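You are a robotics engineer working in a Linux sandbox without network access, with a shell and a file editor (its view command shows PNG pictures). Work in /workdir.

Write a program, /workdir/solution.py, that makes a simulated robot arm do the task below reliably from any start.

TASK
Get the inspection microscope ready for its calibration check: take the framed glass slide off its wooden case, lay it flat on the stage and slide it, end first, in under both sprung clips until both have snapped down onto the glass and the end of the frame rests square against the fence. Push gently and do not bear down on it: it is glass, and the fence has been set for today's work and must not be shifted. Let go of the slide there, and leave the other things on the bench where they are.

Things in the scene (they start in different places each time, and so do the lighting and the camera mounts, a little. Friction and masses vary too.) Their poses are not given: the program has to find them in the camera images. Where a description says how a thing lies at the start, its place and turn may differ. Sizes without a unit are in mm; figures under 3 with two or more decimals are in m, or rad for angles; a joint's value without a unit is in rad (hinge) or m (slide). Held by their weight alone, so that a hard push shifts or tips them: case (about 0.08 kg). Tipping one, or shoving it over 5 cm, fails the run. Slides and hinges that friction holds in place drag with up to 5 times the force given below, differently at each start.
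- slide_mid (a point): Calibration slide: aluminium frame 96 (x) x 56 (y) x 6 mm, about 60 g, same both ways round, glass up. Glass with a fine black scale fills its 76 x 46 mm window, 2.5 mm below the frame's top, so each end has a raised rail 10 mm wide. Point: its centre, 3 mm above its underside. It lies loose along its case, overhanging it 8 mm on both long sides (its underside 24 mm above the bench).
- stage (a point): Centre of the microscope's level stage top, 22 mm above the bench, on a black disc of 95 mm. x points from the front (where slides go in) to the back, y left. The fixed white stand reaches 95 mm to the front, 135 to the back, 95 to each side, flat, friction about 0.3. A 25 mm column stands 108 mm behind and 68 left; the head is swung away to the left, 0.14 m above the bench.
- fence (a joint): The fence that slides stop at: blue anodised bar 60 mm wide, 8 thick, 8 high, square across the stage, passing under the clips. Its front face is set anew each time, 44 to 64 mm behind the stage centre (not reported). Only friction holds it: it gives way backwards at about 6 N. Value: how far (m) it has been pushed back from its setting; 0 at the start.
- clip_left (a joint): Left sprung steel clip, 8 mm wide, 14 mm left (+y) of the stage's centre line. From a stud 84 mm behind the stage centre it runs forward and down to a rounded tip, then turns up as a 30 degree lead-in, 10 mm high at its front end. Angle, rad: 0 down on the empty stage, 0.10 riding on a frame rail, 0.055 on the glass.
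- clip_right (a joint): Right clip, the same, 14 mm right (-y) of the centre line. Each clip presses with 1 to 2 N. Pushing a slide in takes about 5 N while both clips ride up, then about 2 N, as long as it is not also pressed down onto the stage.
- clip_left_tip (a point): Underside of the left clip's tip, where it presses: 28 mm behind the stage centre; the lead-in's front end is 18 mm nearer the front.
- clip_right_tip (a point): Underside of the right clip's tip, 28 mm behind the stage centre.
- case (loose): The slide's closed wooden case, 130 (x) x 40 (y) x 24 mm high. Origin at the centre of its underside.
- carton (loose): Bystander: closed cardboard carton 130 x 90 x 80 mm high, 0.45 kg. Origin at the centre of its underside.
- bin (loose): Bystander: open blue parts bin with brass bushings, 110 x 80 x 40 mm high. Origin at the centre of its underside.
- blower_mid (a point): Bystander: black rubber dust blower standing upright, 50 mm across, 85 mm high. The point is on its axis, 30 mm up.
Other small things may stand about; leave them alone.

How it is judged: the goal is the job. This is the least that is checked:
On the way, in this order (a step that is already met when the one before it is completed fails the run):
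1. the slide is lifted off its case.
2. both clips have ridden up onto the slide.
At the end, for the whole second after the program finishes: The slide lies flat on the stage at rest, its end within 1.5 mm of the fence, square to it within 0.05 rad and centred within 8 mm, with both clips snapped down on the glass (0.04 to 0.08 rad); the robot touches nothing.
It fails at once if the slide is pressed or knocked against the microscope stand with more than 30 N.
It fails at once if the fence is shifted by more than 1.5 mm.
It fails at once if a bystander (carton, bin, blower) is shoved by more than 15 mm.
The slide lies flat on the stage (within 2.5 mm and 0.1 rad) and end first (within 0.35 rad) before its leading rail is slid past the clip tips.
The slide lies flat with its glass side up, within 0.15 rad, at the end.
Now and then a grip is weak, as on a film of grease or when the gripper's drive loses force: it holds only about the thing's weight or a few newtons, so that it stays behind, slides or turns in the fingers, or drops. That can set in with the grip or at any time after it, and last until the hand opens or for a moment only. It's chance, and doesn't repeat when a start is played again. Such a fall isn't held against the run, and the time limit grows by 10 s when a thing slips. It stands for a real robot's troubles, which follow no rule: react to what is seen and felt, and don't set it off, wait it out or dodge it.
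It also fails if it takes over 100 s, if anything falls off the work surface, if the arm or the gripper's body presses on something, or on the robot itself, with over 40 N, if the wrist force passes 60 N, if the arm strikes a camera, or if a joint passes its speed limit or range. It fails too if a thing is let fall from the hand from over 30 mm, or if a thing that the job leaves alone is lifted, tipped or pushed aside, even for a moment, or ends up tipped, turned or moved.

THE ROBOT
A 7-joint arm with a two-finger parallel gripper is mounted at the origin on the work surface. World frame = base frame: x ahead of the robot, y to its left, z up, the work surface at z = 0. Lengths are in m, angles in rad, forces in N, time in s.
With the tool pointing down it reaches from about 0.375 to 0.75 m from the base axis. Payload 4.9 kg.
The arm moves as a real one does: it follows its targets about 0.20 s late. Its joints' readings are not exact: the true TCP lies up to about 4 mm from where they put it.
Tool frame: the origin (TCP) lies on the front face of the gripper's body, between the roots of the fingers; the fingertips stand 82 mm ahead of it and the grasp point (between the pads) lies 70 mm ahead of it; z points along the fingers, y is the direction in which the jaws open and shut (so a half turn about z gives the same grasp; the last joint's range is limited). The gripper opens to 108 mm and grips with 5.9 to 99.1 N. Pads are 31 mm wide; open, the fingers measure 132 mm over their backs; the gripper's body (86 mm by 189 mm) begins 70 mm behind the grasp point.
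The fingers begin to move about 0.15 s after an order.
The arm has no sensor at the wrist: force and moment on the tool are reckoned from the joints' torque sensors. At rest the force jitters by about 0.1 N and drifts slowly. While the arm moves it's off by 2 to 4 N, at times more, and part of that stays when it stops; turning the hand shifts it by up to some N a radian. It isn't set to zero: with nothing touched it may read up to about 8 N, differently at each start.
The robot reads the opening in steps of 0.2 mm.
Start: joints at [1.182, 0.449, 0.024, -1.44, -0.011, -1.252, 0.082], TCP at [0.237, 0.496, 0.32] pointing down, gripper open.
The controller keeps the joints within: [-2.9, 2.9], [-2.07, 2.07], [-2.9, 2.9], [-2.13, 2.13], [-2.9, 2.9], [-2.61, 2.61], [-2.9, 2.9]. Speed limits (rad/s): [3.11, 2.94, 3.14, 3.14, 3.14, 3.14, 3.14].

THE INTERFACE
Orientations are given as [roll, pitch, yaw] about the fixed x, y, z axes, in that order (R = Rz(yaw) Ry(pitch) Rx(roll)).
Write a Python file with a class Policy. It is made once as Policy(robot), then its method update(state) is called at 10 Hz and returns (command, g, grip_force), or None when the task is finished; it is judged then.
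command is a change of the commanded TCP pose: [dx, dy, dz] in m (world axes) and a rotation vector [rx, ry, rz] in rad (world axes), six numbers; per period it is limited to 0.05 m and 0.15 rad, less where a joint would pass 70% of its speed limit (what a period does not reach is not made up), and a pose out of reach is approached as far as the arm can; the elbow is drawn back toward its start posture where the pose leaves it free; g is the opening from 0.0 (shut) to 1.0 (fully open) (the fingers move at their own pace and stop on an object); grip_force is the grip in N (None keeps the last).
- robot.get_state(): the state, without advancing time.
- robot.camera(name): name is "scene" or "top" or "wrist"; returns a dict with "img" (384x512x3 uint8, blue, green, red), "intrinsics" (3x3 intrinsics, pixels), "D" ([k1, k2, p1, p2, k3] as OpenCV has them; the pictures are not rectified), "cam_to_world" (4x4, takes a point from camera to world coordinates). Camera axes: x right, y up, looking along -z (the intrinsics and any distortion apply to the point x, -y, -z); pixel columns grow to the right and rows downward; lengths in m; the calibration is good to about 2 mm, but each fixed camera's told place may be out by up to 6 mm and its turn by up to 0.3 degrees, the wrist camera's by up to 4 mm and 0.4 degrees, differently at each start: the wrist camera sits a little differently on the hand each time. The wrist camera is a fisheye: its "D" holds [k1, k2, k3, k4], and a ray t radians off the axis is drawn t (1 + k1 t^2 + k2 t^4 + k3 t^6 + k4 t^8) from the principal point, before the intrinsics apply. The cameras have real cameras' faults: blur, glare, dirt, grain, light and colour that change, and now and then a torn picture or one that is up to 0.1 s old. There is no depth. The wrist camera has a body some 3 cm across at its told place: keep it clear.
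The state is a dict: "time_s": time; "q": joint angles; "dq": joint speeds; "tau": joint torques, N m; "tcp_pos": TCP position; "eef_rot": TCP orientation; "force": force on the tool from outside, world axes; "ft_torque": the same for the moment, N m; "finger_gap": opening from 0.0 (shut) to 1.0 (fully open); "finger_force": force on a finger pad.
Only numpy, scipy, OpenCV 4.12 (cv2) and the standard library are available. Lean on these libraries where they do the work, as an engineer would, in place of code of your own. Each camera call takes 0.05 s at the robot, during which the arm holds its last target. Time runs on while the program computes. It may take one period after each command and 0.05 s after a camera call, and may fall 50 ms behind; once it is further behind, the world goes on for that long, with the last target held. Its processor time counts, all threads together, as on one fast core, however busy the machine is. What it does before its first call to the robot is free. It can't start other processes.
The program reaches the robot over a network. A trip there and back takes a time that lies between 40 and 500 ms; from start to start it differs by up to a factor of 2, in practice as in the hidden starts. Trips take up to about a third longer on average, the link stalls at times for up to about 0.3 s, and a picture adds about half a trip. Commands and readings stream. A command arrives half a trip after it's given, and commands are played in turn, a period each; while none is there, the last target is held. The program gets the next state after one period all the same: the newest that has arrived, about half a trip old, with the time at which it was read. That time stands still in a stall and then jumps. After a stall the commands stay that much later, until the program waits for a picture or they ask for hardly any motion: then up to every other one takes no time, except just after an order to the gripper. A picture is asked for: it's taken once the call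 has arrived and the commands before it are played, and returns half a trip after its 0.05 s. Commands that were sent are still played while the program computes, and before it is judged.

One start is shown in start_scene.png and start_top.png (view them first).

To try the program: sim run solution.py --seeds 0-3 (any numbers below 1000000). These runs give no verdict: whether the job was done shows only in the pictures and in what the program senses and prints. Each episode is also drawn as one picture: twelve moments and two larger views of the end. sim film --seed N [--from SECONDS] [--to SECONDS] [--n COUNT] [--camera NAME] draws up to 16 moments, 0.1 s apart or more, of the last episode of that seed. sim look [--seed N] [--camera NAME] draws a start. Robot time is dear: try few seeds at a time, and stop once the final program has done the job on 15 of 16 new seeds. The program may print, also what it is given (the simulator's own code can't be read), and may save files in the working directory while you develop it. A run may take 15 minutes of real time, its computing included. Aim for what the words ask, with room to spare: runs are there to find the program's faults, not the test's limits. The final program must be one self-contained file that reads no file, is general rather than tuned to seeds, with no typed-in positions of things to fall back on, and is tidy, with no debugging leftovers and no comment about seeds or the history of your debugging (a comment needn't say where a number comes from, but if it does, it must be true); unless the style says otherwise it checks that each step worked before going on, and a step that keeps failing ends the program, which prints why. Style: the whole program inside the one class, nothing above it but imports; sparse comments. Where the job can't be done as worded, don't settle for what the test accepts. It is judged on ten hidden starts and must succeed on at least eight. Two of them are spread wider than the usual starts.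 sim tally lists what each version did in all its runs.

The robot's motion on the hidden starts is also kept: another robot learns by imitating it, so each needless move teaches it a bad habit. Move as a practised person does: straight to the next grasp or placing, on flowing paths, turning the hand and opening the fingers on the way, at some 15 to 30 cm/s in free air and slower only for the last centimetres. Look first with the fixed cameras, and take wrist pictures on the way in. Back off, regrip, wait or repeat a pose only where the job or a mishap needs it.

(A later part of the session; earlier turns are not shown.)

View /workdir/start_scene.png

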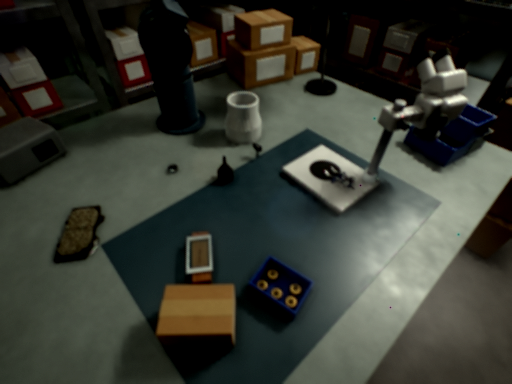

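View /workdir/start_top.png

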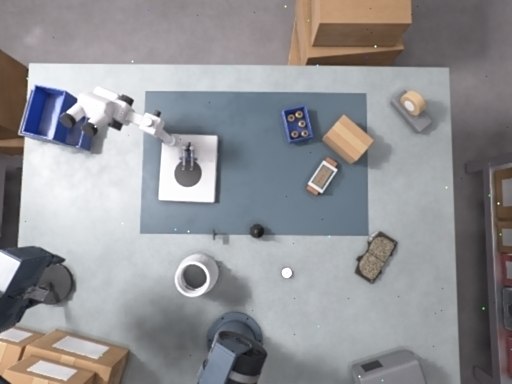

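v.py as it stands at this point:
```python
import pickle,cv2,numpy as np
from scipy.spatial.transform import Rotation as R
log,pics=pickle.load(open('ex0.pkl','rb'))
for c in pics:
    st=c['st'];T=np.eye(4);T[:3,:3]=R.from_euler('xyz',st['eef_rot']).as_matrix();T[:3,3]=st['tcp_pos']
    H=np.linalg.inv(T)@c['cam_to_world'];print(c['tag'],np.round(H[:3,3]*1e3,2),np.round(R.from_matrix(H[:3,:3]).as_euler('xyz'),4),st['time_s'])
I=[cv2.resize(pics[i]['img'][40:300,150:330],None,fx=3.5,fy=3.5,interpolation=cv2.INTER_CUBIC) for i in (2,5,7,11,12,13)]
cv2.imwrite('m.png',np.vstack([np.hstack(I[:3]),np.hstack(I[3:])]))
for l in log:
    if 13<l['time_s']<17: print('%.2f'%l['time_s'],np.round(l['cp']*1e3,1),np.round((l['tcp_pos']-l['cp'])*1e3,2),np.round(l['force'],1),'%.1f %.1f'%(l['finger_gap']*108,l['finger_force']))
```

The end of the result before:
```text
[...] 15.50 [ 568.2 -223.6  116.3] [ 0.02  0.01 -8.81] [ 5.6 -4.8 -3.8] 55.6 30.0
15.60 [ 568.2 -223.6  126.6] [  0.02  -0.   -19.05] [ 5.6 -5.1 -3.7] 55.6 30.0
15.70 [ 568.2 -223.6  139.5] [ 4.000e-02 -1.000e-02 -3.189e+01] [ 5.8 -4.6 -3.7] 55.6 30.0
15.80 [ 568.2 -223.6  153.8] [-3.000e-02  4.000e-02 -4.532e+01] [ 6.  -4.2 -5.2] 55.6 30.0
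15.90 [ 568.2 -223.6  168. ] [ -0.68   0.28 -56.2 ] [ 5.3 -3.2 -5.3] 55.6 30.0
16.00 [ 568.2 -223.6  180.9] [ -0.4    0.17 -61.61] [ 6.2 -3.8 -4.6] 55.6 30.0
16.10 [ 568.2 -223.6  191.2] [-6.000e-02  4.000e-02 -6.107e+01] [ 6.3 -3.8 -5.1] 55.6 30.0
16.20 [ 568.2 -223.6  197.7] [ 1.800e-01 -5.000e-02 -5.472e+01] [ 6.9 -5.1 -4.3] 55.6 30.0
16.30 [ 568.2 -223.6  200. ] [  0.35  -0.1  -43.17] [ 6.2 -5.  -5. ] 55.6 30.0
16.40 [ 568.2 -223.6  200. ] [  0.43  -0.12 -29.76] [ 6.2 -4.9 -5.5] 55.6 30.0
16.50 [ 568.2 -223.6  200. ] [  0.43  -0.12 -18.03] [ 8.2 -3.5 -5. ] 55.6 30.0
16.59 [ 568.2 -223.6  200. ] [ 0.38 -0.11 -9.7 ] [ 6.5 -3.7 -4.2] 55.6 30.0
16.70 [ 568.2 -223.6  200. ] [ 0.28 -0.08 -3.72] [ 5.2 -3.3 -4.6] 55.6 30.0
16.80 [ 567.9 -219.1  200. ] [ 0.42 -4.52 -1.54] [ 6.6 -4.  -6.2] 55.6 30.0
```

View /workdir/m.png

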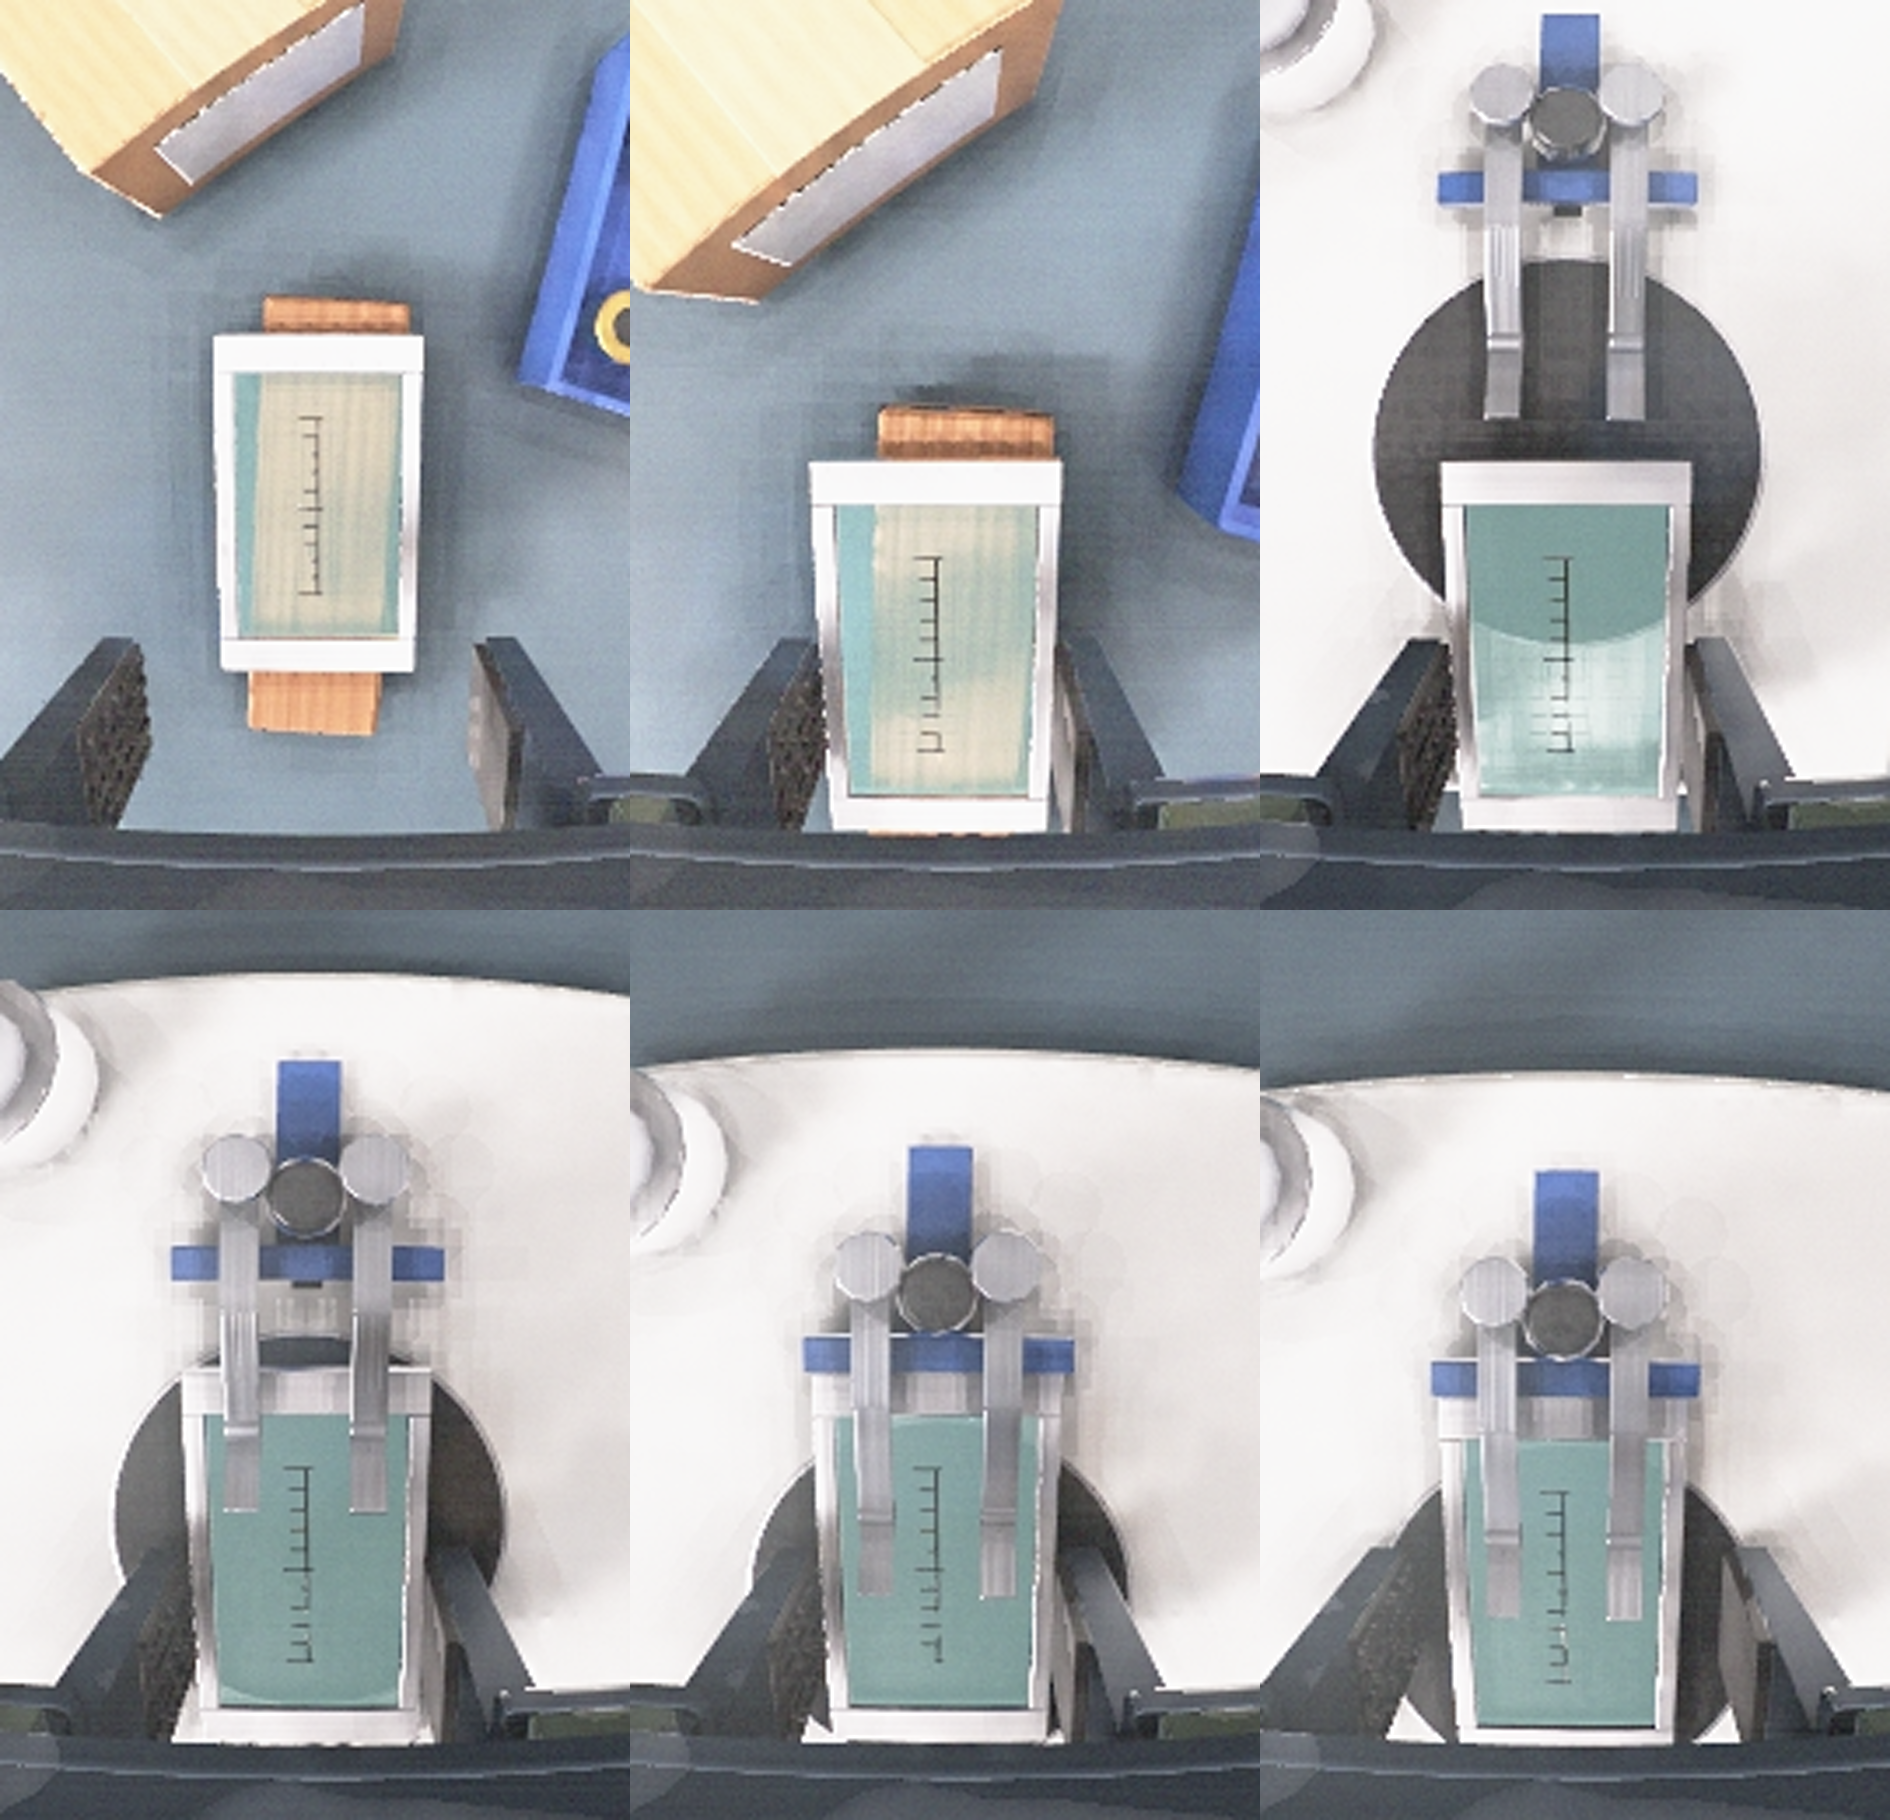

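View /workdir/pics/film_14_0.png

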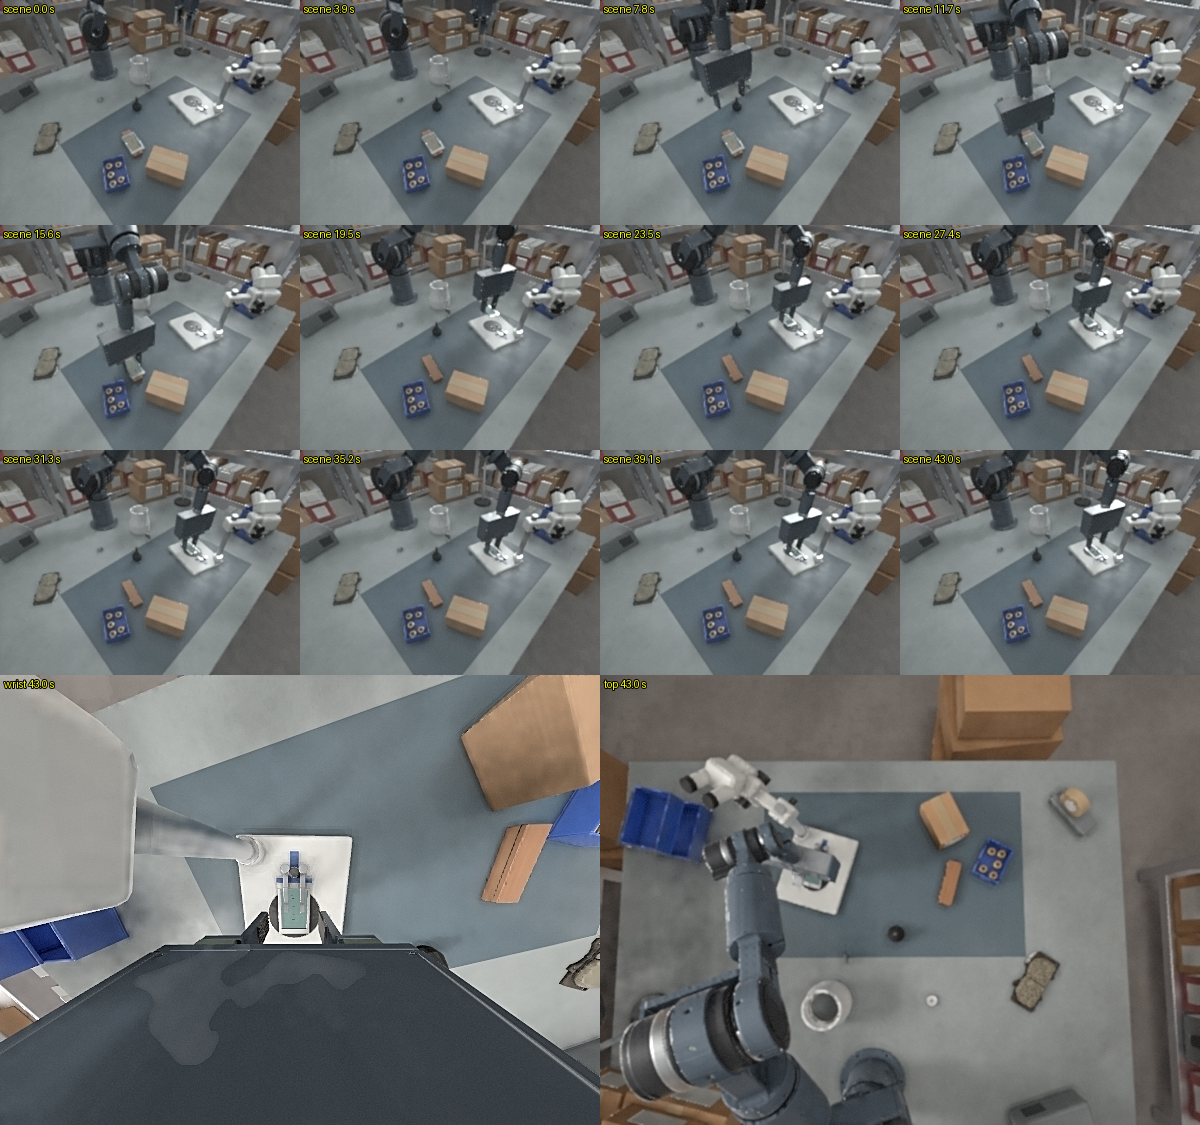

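```bash
cd /workdir; cat > v.py <<'E'
import pickle,cv2,numpy as np,glob,ex
p=ex.Policy(None)
fs=sorted(glob.glob('top/*'))
poses={3:(.496,.06,-.2),4:(.524,.168,.2),7:(.54,.112,-.08)}
rows=[]
for k,(x,y,a) in poses.items():
    o=pickle.load(open(fs[k],'rb'))
    row=[]
    for n in ['top','scene']:
        c=o[n];im=cv2.resize(c['img'],None,fx=4,fy=4,interpolation=cv2.INTER_CUBIC)
        W=lambda u,v,z:np.array([x+u*np.cos(a)-v*np.sin(a),y+u*np.sin(a)+v*np.cos(a),z])
        P=lambda u,v,z:tuple(((p.project(c,W(u,v,z))+.5)*4).astype(int).tolist())
        for z in (.022,.1,.15,.2,.25,.3,.35):
            cv2.circle(im,P(.108,.068,z),3,(0,0,255),-1);cv2.putText(im,'%d'%(z*1000),P(.108,.068,z),0,.4,(0,0,255))
        if n=='top':
            for u in np.arange(0,.31,.05):
                for v in np.arange(0,.36,.05): cv2.circle(im,P(u,v,.23),2,(0,255,0) if u and v else (255,0,255),-1)
        cx,cy=P(.13,.15,.18);x0=max(0,min(cx-400,2048-800));y0=max(0,cy-280)
        row.append(im[y0:y0+560,x0:x0+800])
    rows.append(np.hstack(row))
cv2.imwrite('m.png',np.vstack(rows))
E
python3 v.py
```

View /workdir/m.png

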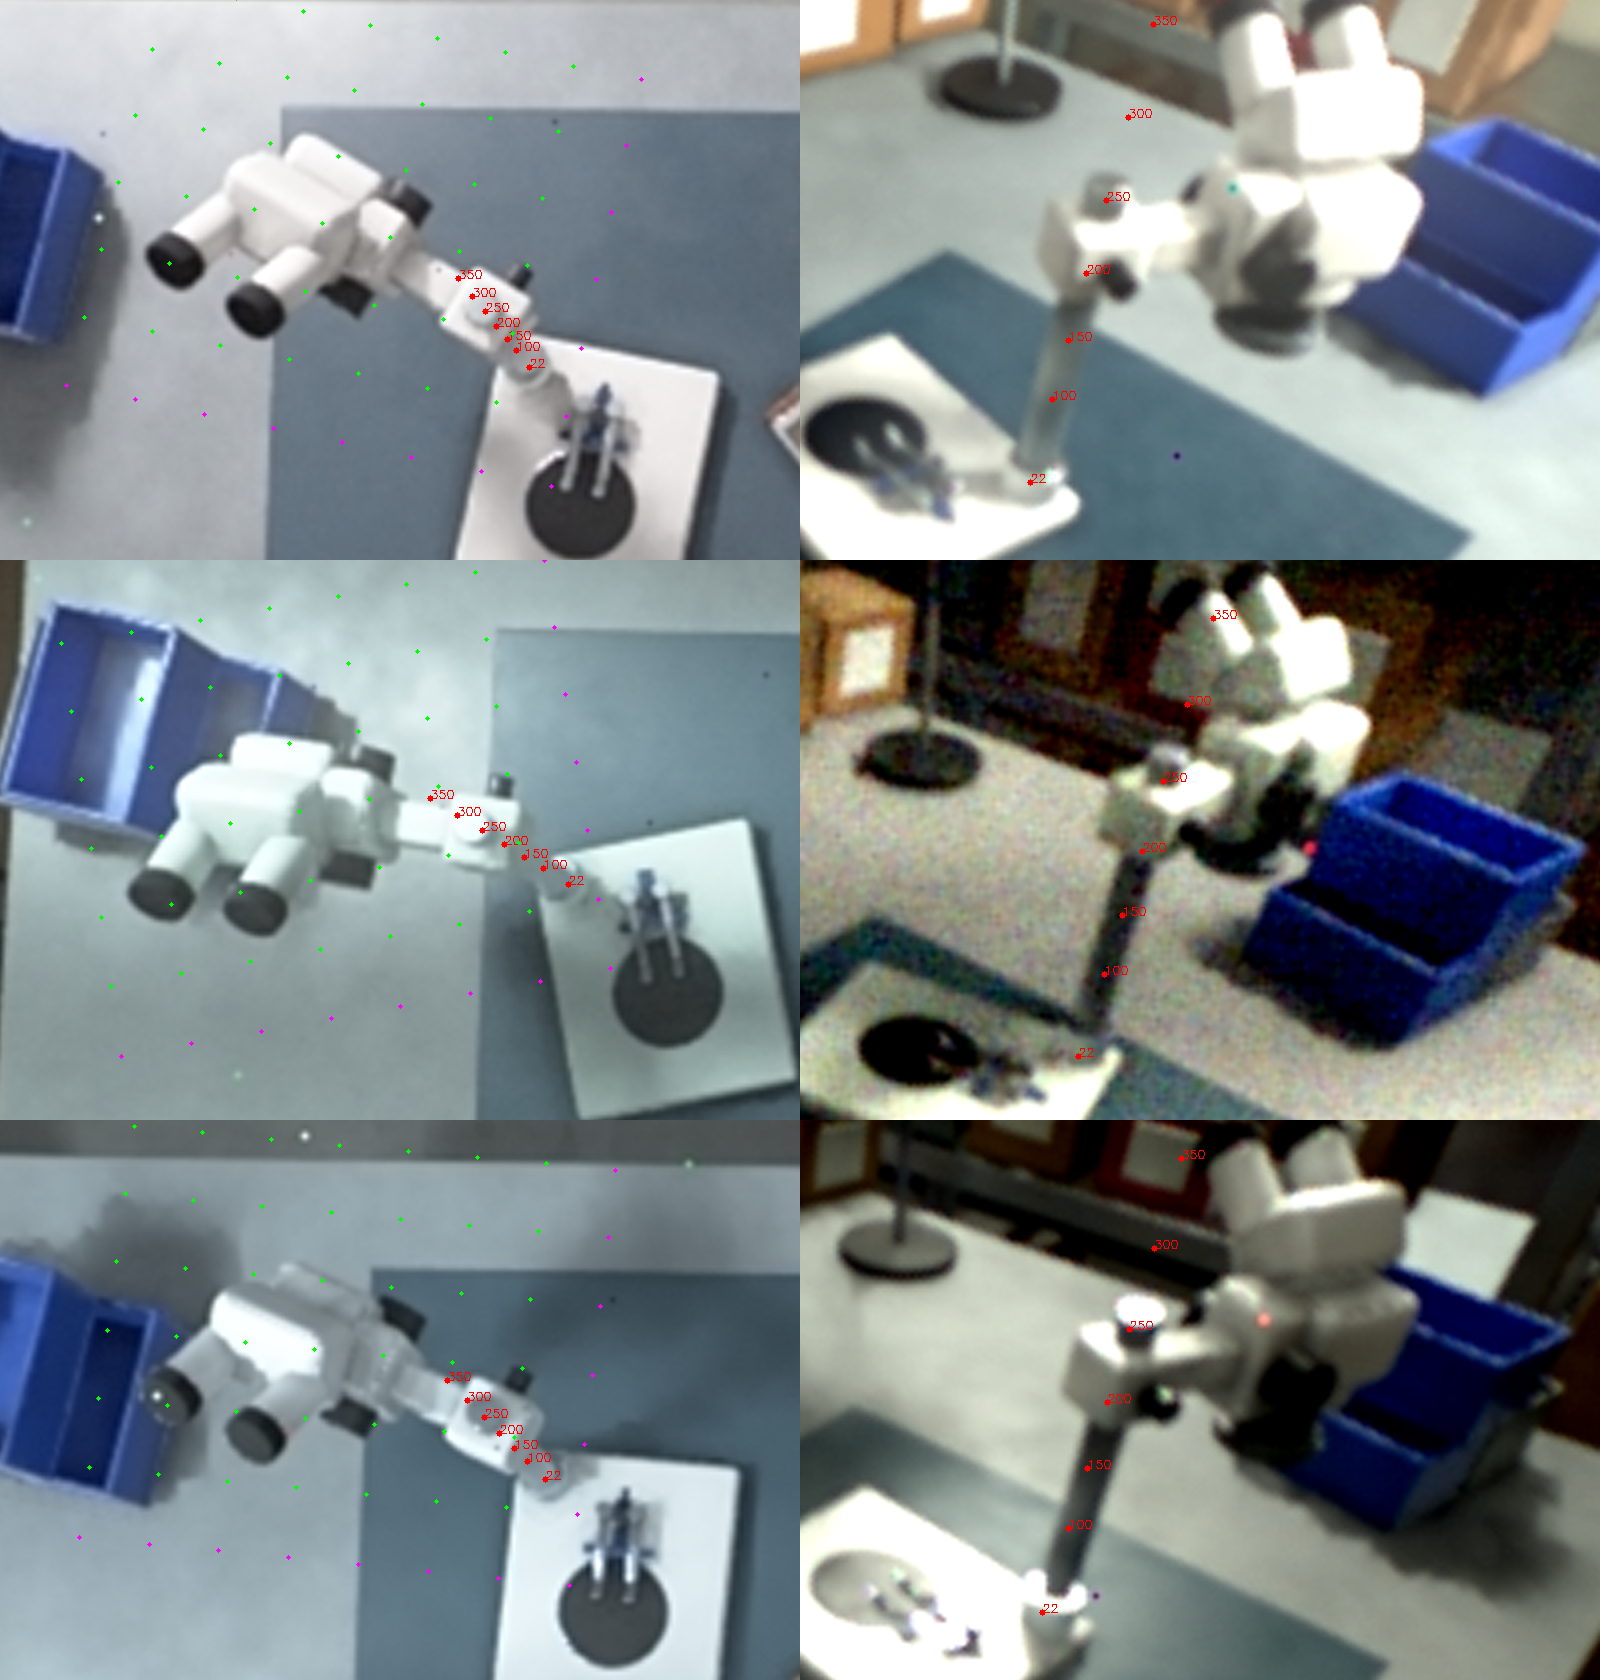

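```bash
cd /workdir; cat > vis.py <<'E'
import cv2
import numpy as np
from scipy.ndimage import gaussian_filter1d
from scipy.optimize import least_squares
from scipy.spatial.transform import Rotation


class Policy:
    def __init__(self, robot):
        self.slide_edges = np.vstack([
            self.edge((.048, -.025), (.048, .025), .003, -.003),
            self.edge((-.048, .025), (-.048, -.025), .003, -.003),
            self.edge((.045, .028), (-.045, .028), .003, -.003),
            self.edge((-.045, -.028), (.045, -.028), .003, -.003),
            self.edge((.038, .021), (.038, -.021), .003, .003),
            self.edge((-.035, .023), (.035, .023), .003, .003),
            self.edge((.035, -.023), (-.035, -.023), .003, .003)])
        a = np.radians(np.r_[35:126:6, -125:-34:6])
        self.stage_edges = np.vstack([
            np.c_[.0475 * np.cos(a), .0475 * np.sin(a), 0 * a, 0 * a, -np.cos(a), -np.sin(a)],
            self.edge((.075, .095), (-.06, .095), 0, 0, .006),
            self.edge((-.06, -.095), (.115, -.095), 0, 0, .006),
            self.edge((.135, -.075), (.135, .03), 0, 0, .006)])

    @staticmethod
    def edge(a, b, top, bottom, step=.004):
        a, b = np.array(a), np.array(b)
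        length = np.linalg.norm(b - a)
        points = np.linspace(a, b, int(length / step) + 1)
        dx, dy = (b - a) / length
        return np.c_[points, np.tile([top, bottom, dy, -dx], (len(points), 1))]

    @staticmethod
    def frame(pose):
        T = np.eye(4)
        T[:3, :3] = Rotation.from_euler('xyz', pose[3:6]).as_matrix()
        T[:3, 3] = pose[:3]
        return T

    def project(self, cam, pose, points):
        T = np.linalg.solve(cam['cam_to_world'], self.frame(pose))
        p = (points @ T[:3, :3].T + T[:3, 3]) * [1, -1, -1]
        r = np.hypot(p[..., 0], p[..., 1]) + 1e-12
        D, K = cam['D'], np.asarray(cam['intrinsics'])
        if len(D) == 4:
            t = np.arctan2(r, p[..., 2])
            t = t * np.polyval([*D[::-1], 1], t * t)
        else:
            t = r / p[..., 2]
            t = t * np.polyval([D[4], D[1], D[0], 1], t * t)
        return p[..., :2] * (t / r)[..., None] * np.diag(K)[:2] + K[:2, 2]

    def sample(self, cam, pose, points):
        uv = self.project(cam, pose, points).astype(np.float32)
        flat = cv2.remap(cam['img'].astype(np.float32), uv.reshape(len(uv), -1, 2), None, cv2.INTER_LINEAR, borderMode=cv2.BORDER_REPLICATE)
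        return flat.reshape(*uv.shape[:-1], 3)

    @staticmethod
    def grid(xs, ys, z=0.):
        return np.stack(np.broadcast_arrays(xs[:, None], ys[None], z), -1)

    def unhidden(self, cam, pose, points):
        T = np.linalg.solve(cam['hand'], self.frame(pose))
        p = points @ T[:3, :3].T + T[:3, 3]
        eye = np.linalg.solve(cam['hand'], cam['cam_to_world'])[:3, 3]
        at = lambda z: eye + (p - eye) * ((z - eye[2]) / (p[..., 2:] - eye[2]))
        tip, root = at(.082), at(.03)
        finger = (tip[..., 0] < .02) & (abs(tip[..., 1]) > cam['gap'] / 2 - .003) & (abs(root[..., 1]) < cam['gap'] / 2 + .016)
        return (tip[..., 0] > -.037) & ~finger

    def search(self, cam, edges, pose, reach, turns, step=.001):
        n = int(abs(edges[:, :2]).max() / step) + 3
        m = int(reach / step)
        ij = np.rint(edges[:, :2] / step).astype(int) + n
        weights = np.zeros((2 * n + 1, 2 * n + 1, 2), np.float32)
        weights[ij[:, 0], ij[:, 1]] = abs(edges[:, 4:6]) / len(edges)
        axis = np.arange(-n - m, n + m + 1) * step
        points = self.grid(axis, axis, edges[0, 2])
        best = -1, pose
        for turn in turns:
            trial = pose + [0, 0, 0, 0, 0, turn]
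            view = self.sample(cam, trial, points)
            gx = cv2.blur(cv2.Sobel(view, -1, 0, 1), (5, 1))
            gy = cv2.blur(cv2.Sobel(view, -1, 1, 0), (1, 5))
            g = np.dstack([np.linalg.norm(gx, axis=2), np.linalg.norm(gy, axis=2)])
            g = g / (g.sum(2, keepdims=True) + 150) * self.unhidden(cam, trial, points)[..., None]
            score = cv2.matchTemplate(g.astype(np.float32), weights, cv2.TM_CCORR)
            _, top, _, (j, i) = cv2.minMaxLoc(score)
            if top > best[0]:
                trial[:3] = (self.frame(trial) @ [(i - m) * step, (j - m) * step, 0, 1])[:3]
                best = top, trial
        return best

    def fit(self, cam, edges, pose, spread, reaches=(.003, .0016, .0013)):
        prior = np.r_[pose, 0]
        spread = np.r_[spread, .0002]
        x = np.zeros(7)
        for reach in reaches:
            pose = (prior + x * spread)[:6]
            eye = np.linalg.solve(self.frame(pose), cam['cam_to_world'])[:3, 3]
            facing = ((eye[:2] - edges[:, :2]) * edges[:, 4:6]).sum(1) > 0
            p = np.c_[edges[:, :2], np.where(facing, edges[:, 3], edges[:, 2])]
            seen = self.unhidden(cam, pose, p)
            p, n = p[seen], np.c_[edges[seen, 4:6], np.zeros(seen.sum())]
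            t = np.cross(n, [0, 0, 1])
            s = np.arange(-.005, .00501, .0002)
            strips = p[:, None, None] + n[:, None, None] * s[:, None, None] + t[:, None, None] * np.linspace(-.002, .002, 5)[:, None]
            slope = gaussian_filter1d(self.sample(cam, pose, strips).mean(2), 2, axis=1, order=1) * 5
            size = np.linalg.norm(slope, axis=2)
            peak = (size > np.roll(size, 1, 1)) & (size >= np.roll(size, -1, 1)) & (abs(s) < reach)
            k = np.clip((size * peak * np.exp(-.5 * (s / reach) ** 2)).argmax(1), 1, len(s) - 2)
            i = np.arange(len(k))
            lo, mid, hi = size[i, k - 1], size[i, k], size[i, k + 1]
            offset = s[k] + .0001 * (hi - lo) / np.maximum(2 * mid - lo - hi, 1e-6)
            found = peak[i, k] & (mid > 10)
            if found.sum() < 10:
                return pose, 0.
            weight = found * mid / (mid + 25)
            darker = -slope[i, k].sum(1) / (mid * 3 ** .5 + 1e-6)
            uv = self.project(cam, pose, p)
            across, along = self.project(cam, pose, p + n * .001) - uv, self.project(cam, pose, p + t * .001) - uv
            normal = along[:, ::-1] * [1, -1]
            normal *= .001 / (normal * across).sum(1, keepdims=True)

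            def miss(x):
                q = prior + x * spread
                return ((self.project(cam, q, p) - uv) * normal).sum(1) + q[6] * darker - offset

            def cost(x):
                e = miss(x) / .0003
                return np.r_[weight * e / (1 + e * e / 2) ** .35, x]

            x = least_squares(cost, x, method='lm', xtol=1e-3, ftol=1e-3).x
        self.dbg = dict(p=p, n=n, miss=miss(x), found=found, offset=offset, pose=pose, swell=x[6] * .2)
        return (prior + x * spread)[:6], np.mean(found & (abs(miss(x)) < .0007))
E
cat > t.py <<'E'
import pickle,cv2,numpy as np,vis,time
np.set_printoptions(suppress=True,linewidth=170,precision=2)
P=vis.Policy(None)
log,pics=pickle.load(open('ex0.pkl','rb'))
def hand(c): return P.frame(np.r_[c['st']['tcp_pos'],c['st']['eef_rot']])
H=np.linalg.solve(hand(pics[8]),pics[8]['cam_to_world'])
O=[]
def draw(c,im):
    d=P.dbg
    for q,f,m in zip(P.project(c,d['pose'],d['p']+d['n']*d['offset'][:,None]),d['found'],d['miss']):
        if f: cv2.circle(im,tuple(((q+.5)*3).astype(int).tolist()),2,(0,200,0) if abs(m)<.0007 else (0,0,255),-1)
for c in pics[1:]:
    c['hand']=c['cam_to_world']@np.linalg.inv(H);c['gap']=c['st']['finger_gap']*.108
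    im=cv2.resize(c['img'],None,fx=3,fy=3,interpolation=cv2.INTER_CUBIC)
    t=time.time()
    if c['tag'] in 'abcd' : pose=np.array([.58,-.226,.027,0,0,-.2])
    else:
        pose=np.r_[(c['hand']@[.012,0,.0805,1])[:3],0,0,np.arctan2(c['hand'][1,0],c['hand'][0,0])]
        pose[2]=max(pose[2],.025)
        if c['tag']=='away': pose[2]=.025
    sc,pose=P.search(c,P.slide_edges,pose,.02,np.arange(-.12,.13,.04));t1=time.time()-t
    pose,q=P.fit(c,P.slide_edges,pose,[.01,.01,.005,1e-4,1e-4,.1]);draw(c,im)
    print(c['tag'],'%.2f %.2f'%(sc,q),pose*1e3,np.linalg.solve(c['hand'],P.frame(pose))[:3,3]*1e3,'%.2f'%P.dbg['swell'],'t %.2f %.2f'%(t1,time.time()-t))
    if c['st']['time_s']>20:
        sc,pose=P.search(c,P.stage_edges,np.array([.596,.172,.022,0,0,-.28]),.02,np.arange(-.06,.07,.03),.002)
        pose,q=P.fit(c,P.stage_edges,pose,[.01,.01,.005,1e-4,1e-4,.1]);draw(c,im)
        m=P.dbg['miss']*1e3;p=P.dbg['p']
        print('     stage %.2f %.2f'%(sc,q),pose*1e3,'%.2f'%P.dbg['swell'],np.array([np.median(m[k]) for k in (np.hypot(p[:,0],p[:,1])<.05,p[:,1]>.09,p[:,1]<-.09,p[:,0]>.13)]))
    O.append(im[40:860,330:1160])
cv2.imwrite('m.png',np.vstack([np.hstack([O[0],O[6]]),np.hstack([O[10],O[12]])]))
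E
OMP_NUM_THREADS=1 python3 t.py
```

View /workdir/m.png

```text
a 0.75 0.99 [ 577.29 -227.9    28.26    0.     -0.   -206.93] [ 67.82   3.23 171.66] 0.28 t 0.94 1.02
b 0.74 1.00 [ 576.77 -228.03   29.84    0.     -0.   -206.61] [ 36.81   2.57 120.19] 0.02 t 0.30 0.36
c 0.73 0.93 [ 576.24 -227.88   29.12    0.     -0.   -205.94] [  8.65   2.58 100.85] -0.08 t 0.21 0.27
d 0.65 0.91 [ 586.2  -230.19   29.16    0.     -0.   -207.39] [18.93  2.88 78.24] -0.02 t 0.16 0.20
grip 0.49 0.86 [ 586.2  -228.44   28.54    0.     -0.   -200.48] [18.54  1.18 78.96] -0.04 t 0.12 0.15
up 0.45 0.86 [ 575.53 -226.01  120.8     0.     -0.   -207.28] [ 7.78  0.94 78.49] -0.19 t 0.15 0.19
hover 0.45 0.78 [ 545.98  185.32   38.37    0.      0.   -287.64] [ 8.02  1.15 77.18] -0.21 t 0.12 0.16
     stage 0.63 0.86 [ 591.45  173.66   19.88    0.01   -0.   -291.66] -0.39 [ 0.05  0.02  0.03 -0.1 ]
down 0.45 0.83 [ 545.85  185.21   28.18    0.      0.   -285.78] [ 8.03  1.18 77.19] -0.24 t 0.13 0.16
     stage 0.63 0.85 [ 591.38  173.56   20.09    0.     -0.   -291.91] -0.39 [-0.05  0.02  0.01 -0.11]
push 0.44 0.77 [ 558.18  182.06   27.92    0.      0.   -285.97] [ 8.54  1.2  77.58] -0.23 t 0.13 0.16
     stage 0.60 0.87 [ 591.24  173.57   19.85    0.      0.   -292.08] -0.38 [ 0.05  0.05  0.03 -0.02]
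push 0.41 0.74 [ 578.81  176.17   27.36    0.     -0.   -283.7 ] [18.59  1.24 78.03] -0.11 t 0.17 0.23
     stage 0.56 0.91 [ 591.2   173.58   19.62    0.      0.   -291.93] -0.28 [-0.    0.03  0.03 -0.  ]
push 0.43 0.75 [ 594.07  171.69   28.27    0.      0.   -286.34] [19.17  1.25 77.26] -0.16 t 0.14 0.20
     stage 0.50 0.89 [ 591.33  173.64   19.15    0.      0.   -291.27] -0.04 [ 0.08 -0.03  0.04 -0.04]
end 0.42 0.82 [ 612.7   166.59   27.25    0.      0.   -284.53] [18.37  1.21 77.98] -0.14 t 0.16 0.22
     stage 0.42 0.90 [ 591.39  173.59   18.97    0.     -0.   -291.69] 0.01 [0.2  0.   0.04 0.  ]
open 0.53 0.83 [ 612.72  166.62   27.44    0.      0.   -287.2 ] [12.91  0.35 77.43] -0.10 t 0.14 0.19
     stage 0.40 0.69 [ 591.16  175.37   22.63    0.      0.   -292.35] 0.02 [-0.49 -0.16 -0.    0.  ]
away 0.65 0.83 [ 603.26  170.05   27.52    0.     -0.   -285.48] [  3.1   -0.21 117.16] -0.06 t 0.18 0.24
     stage 0.51 0.86 [ 591.62  173.82   18.58    0.      0.   -290.4 ] 0.01 [-0.07 -0.02  0.07 -0.  ]
```

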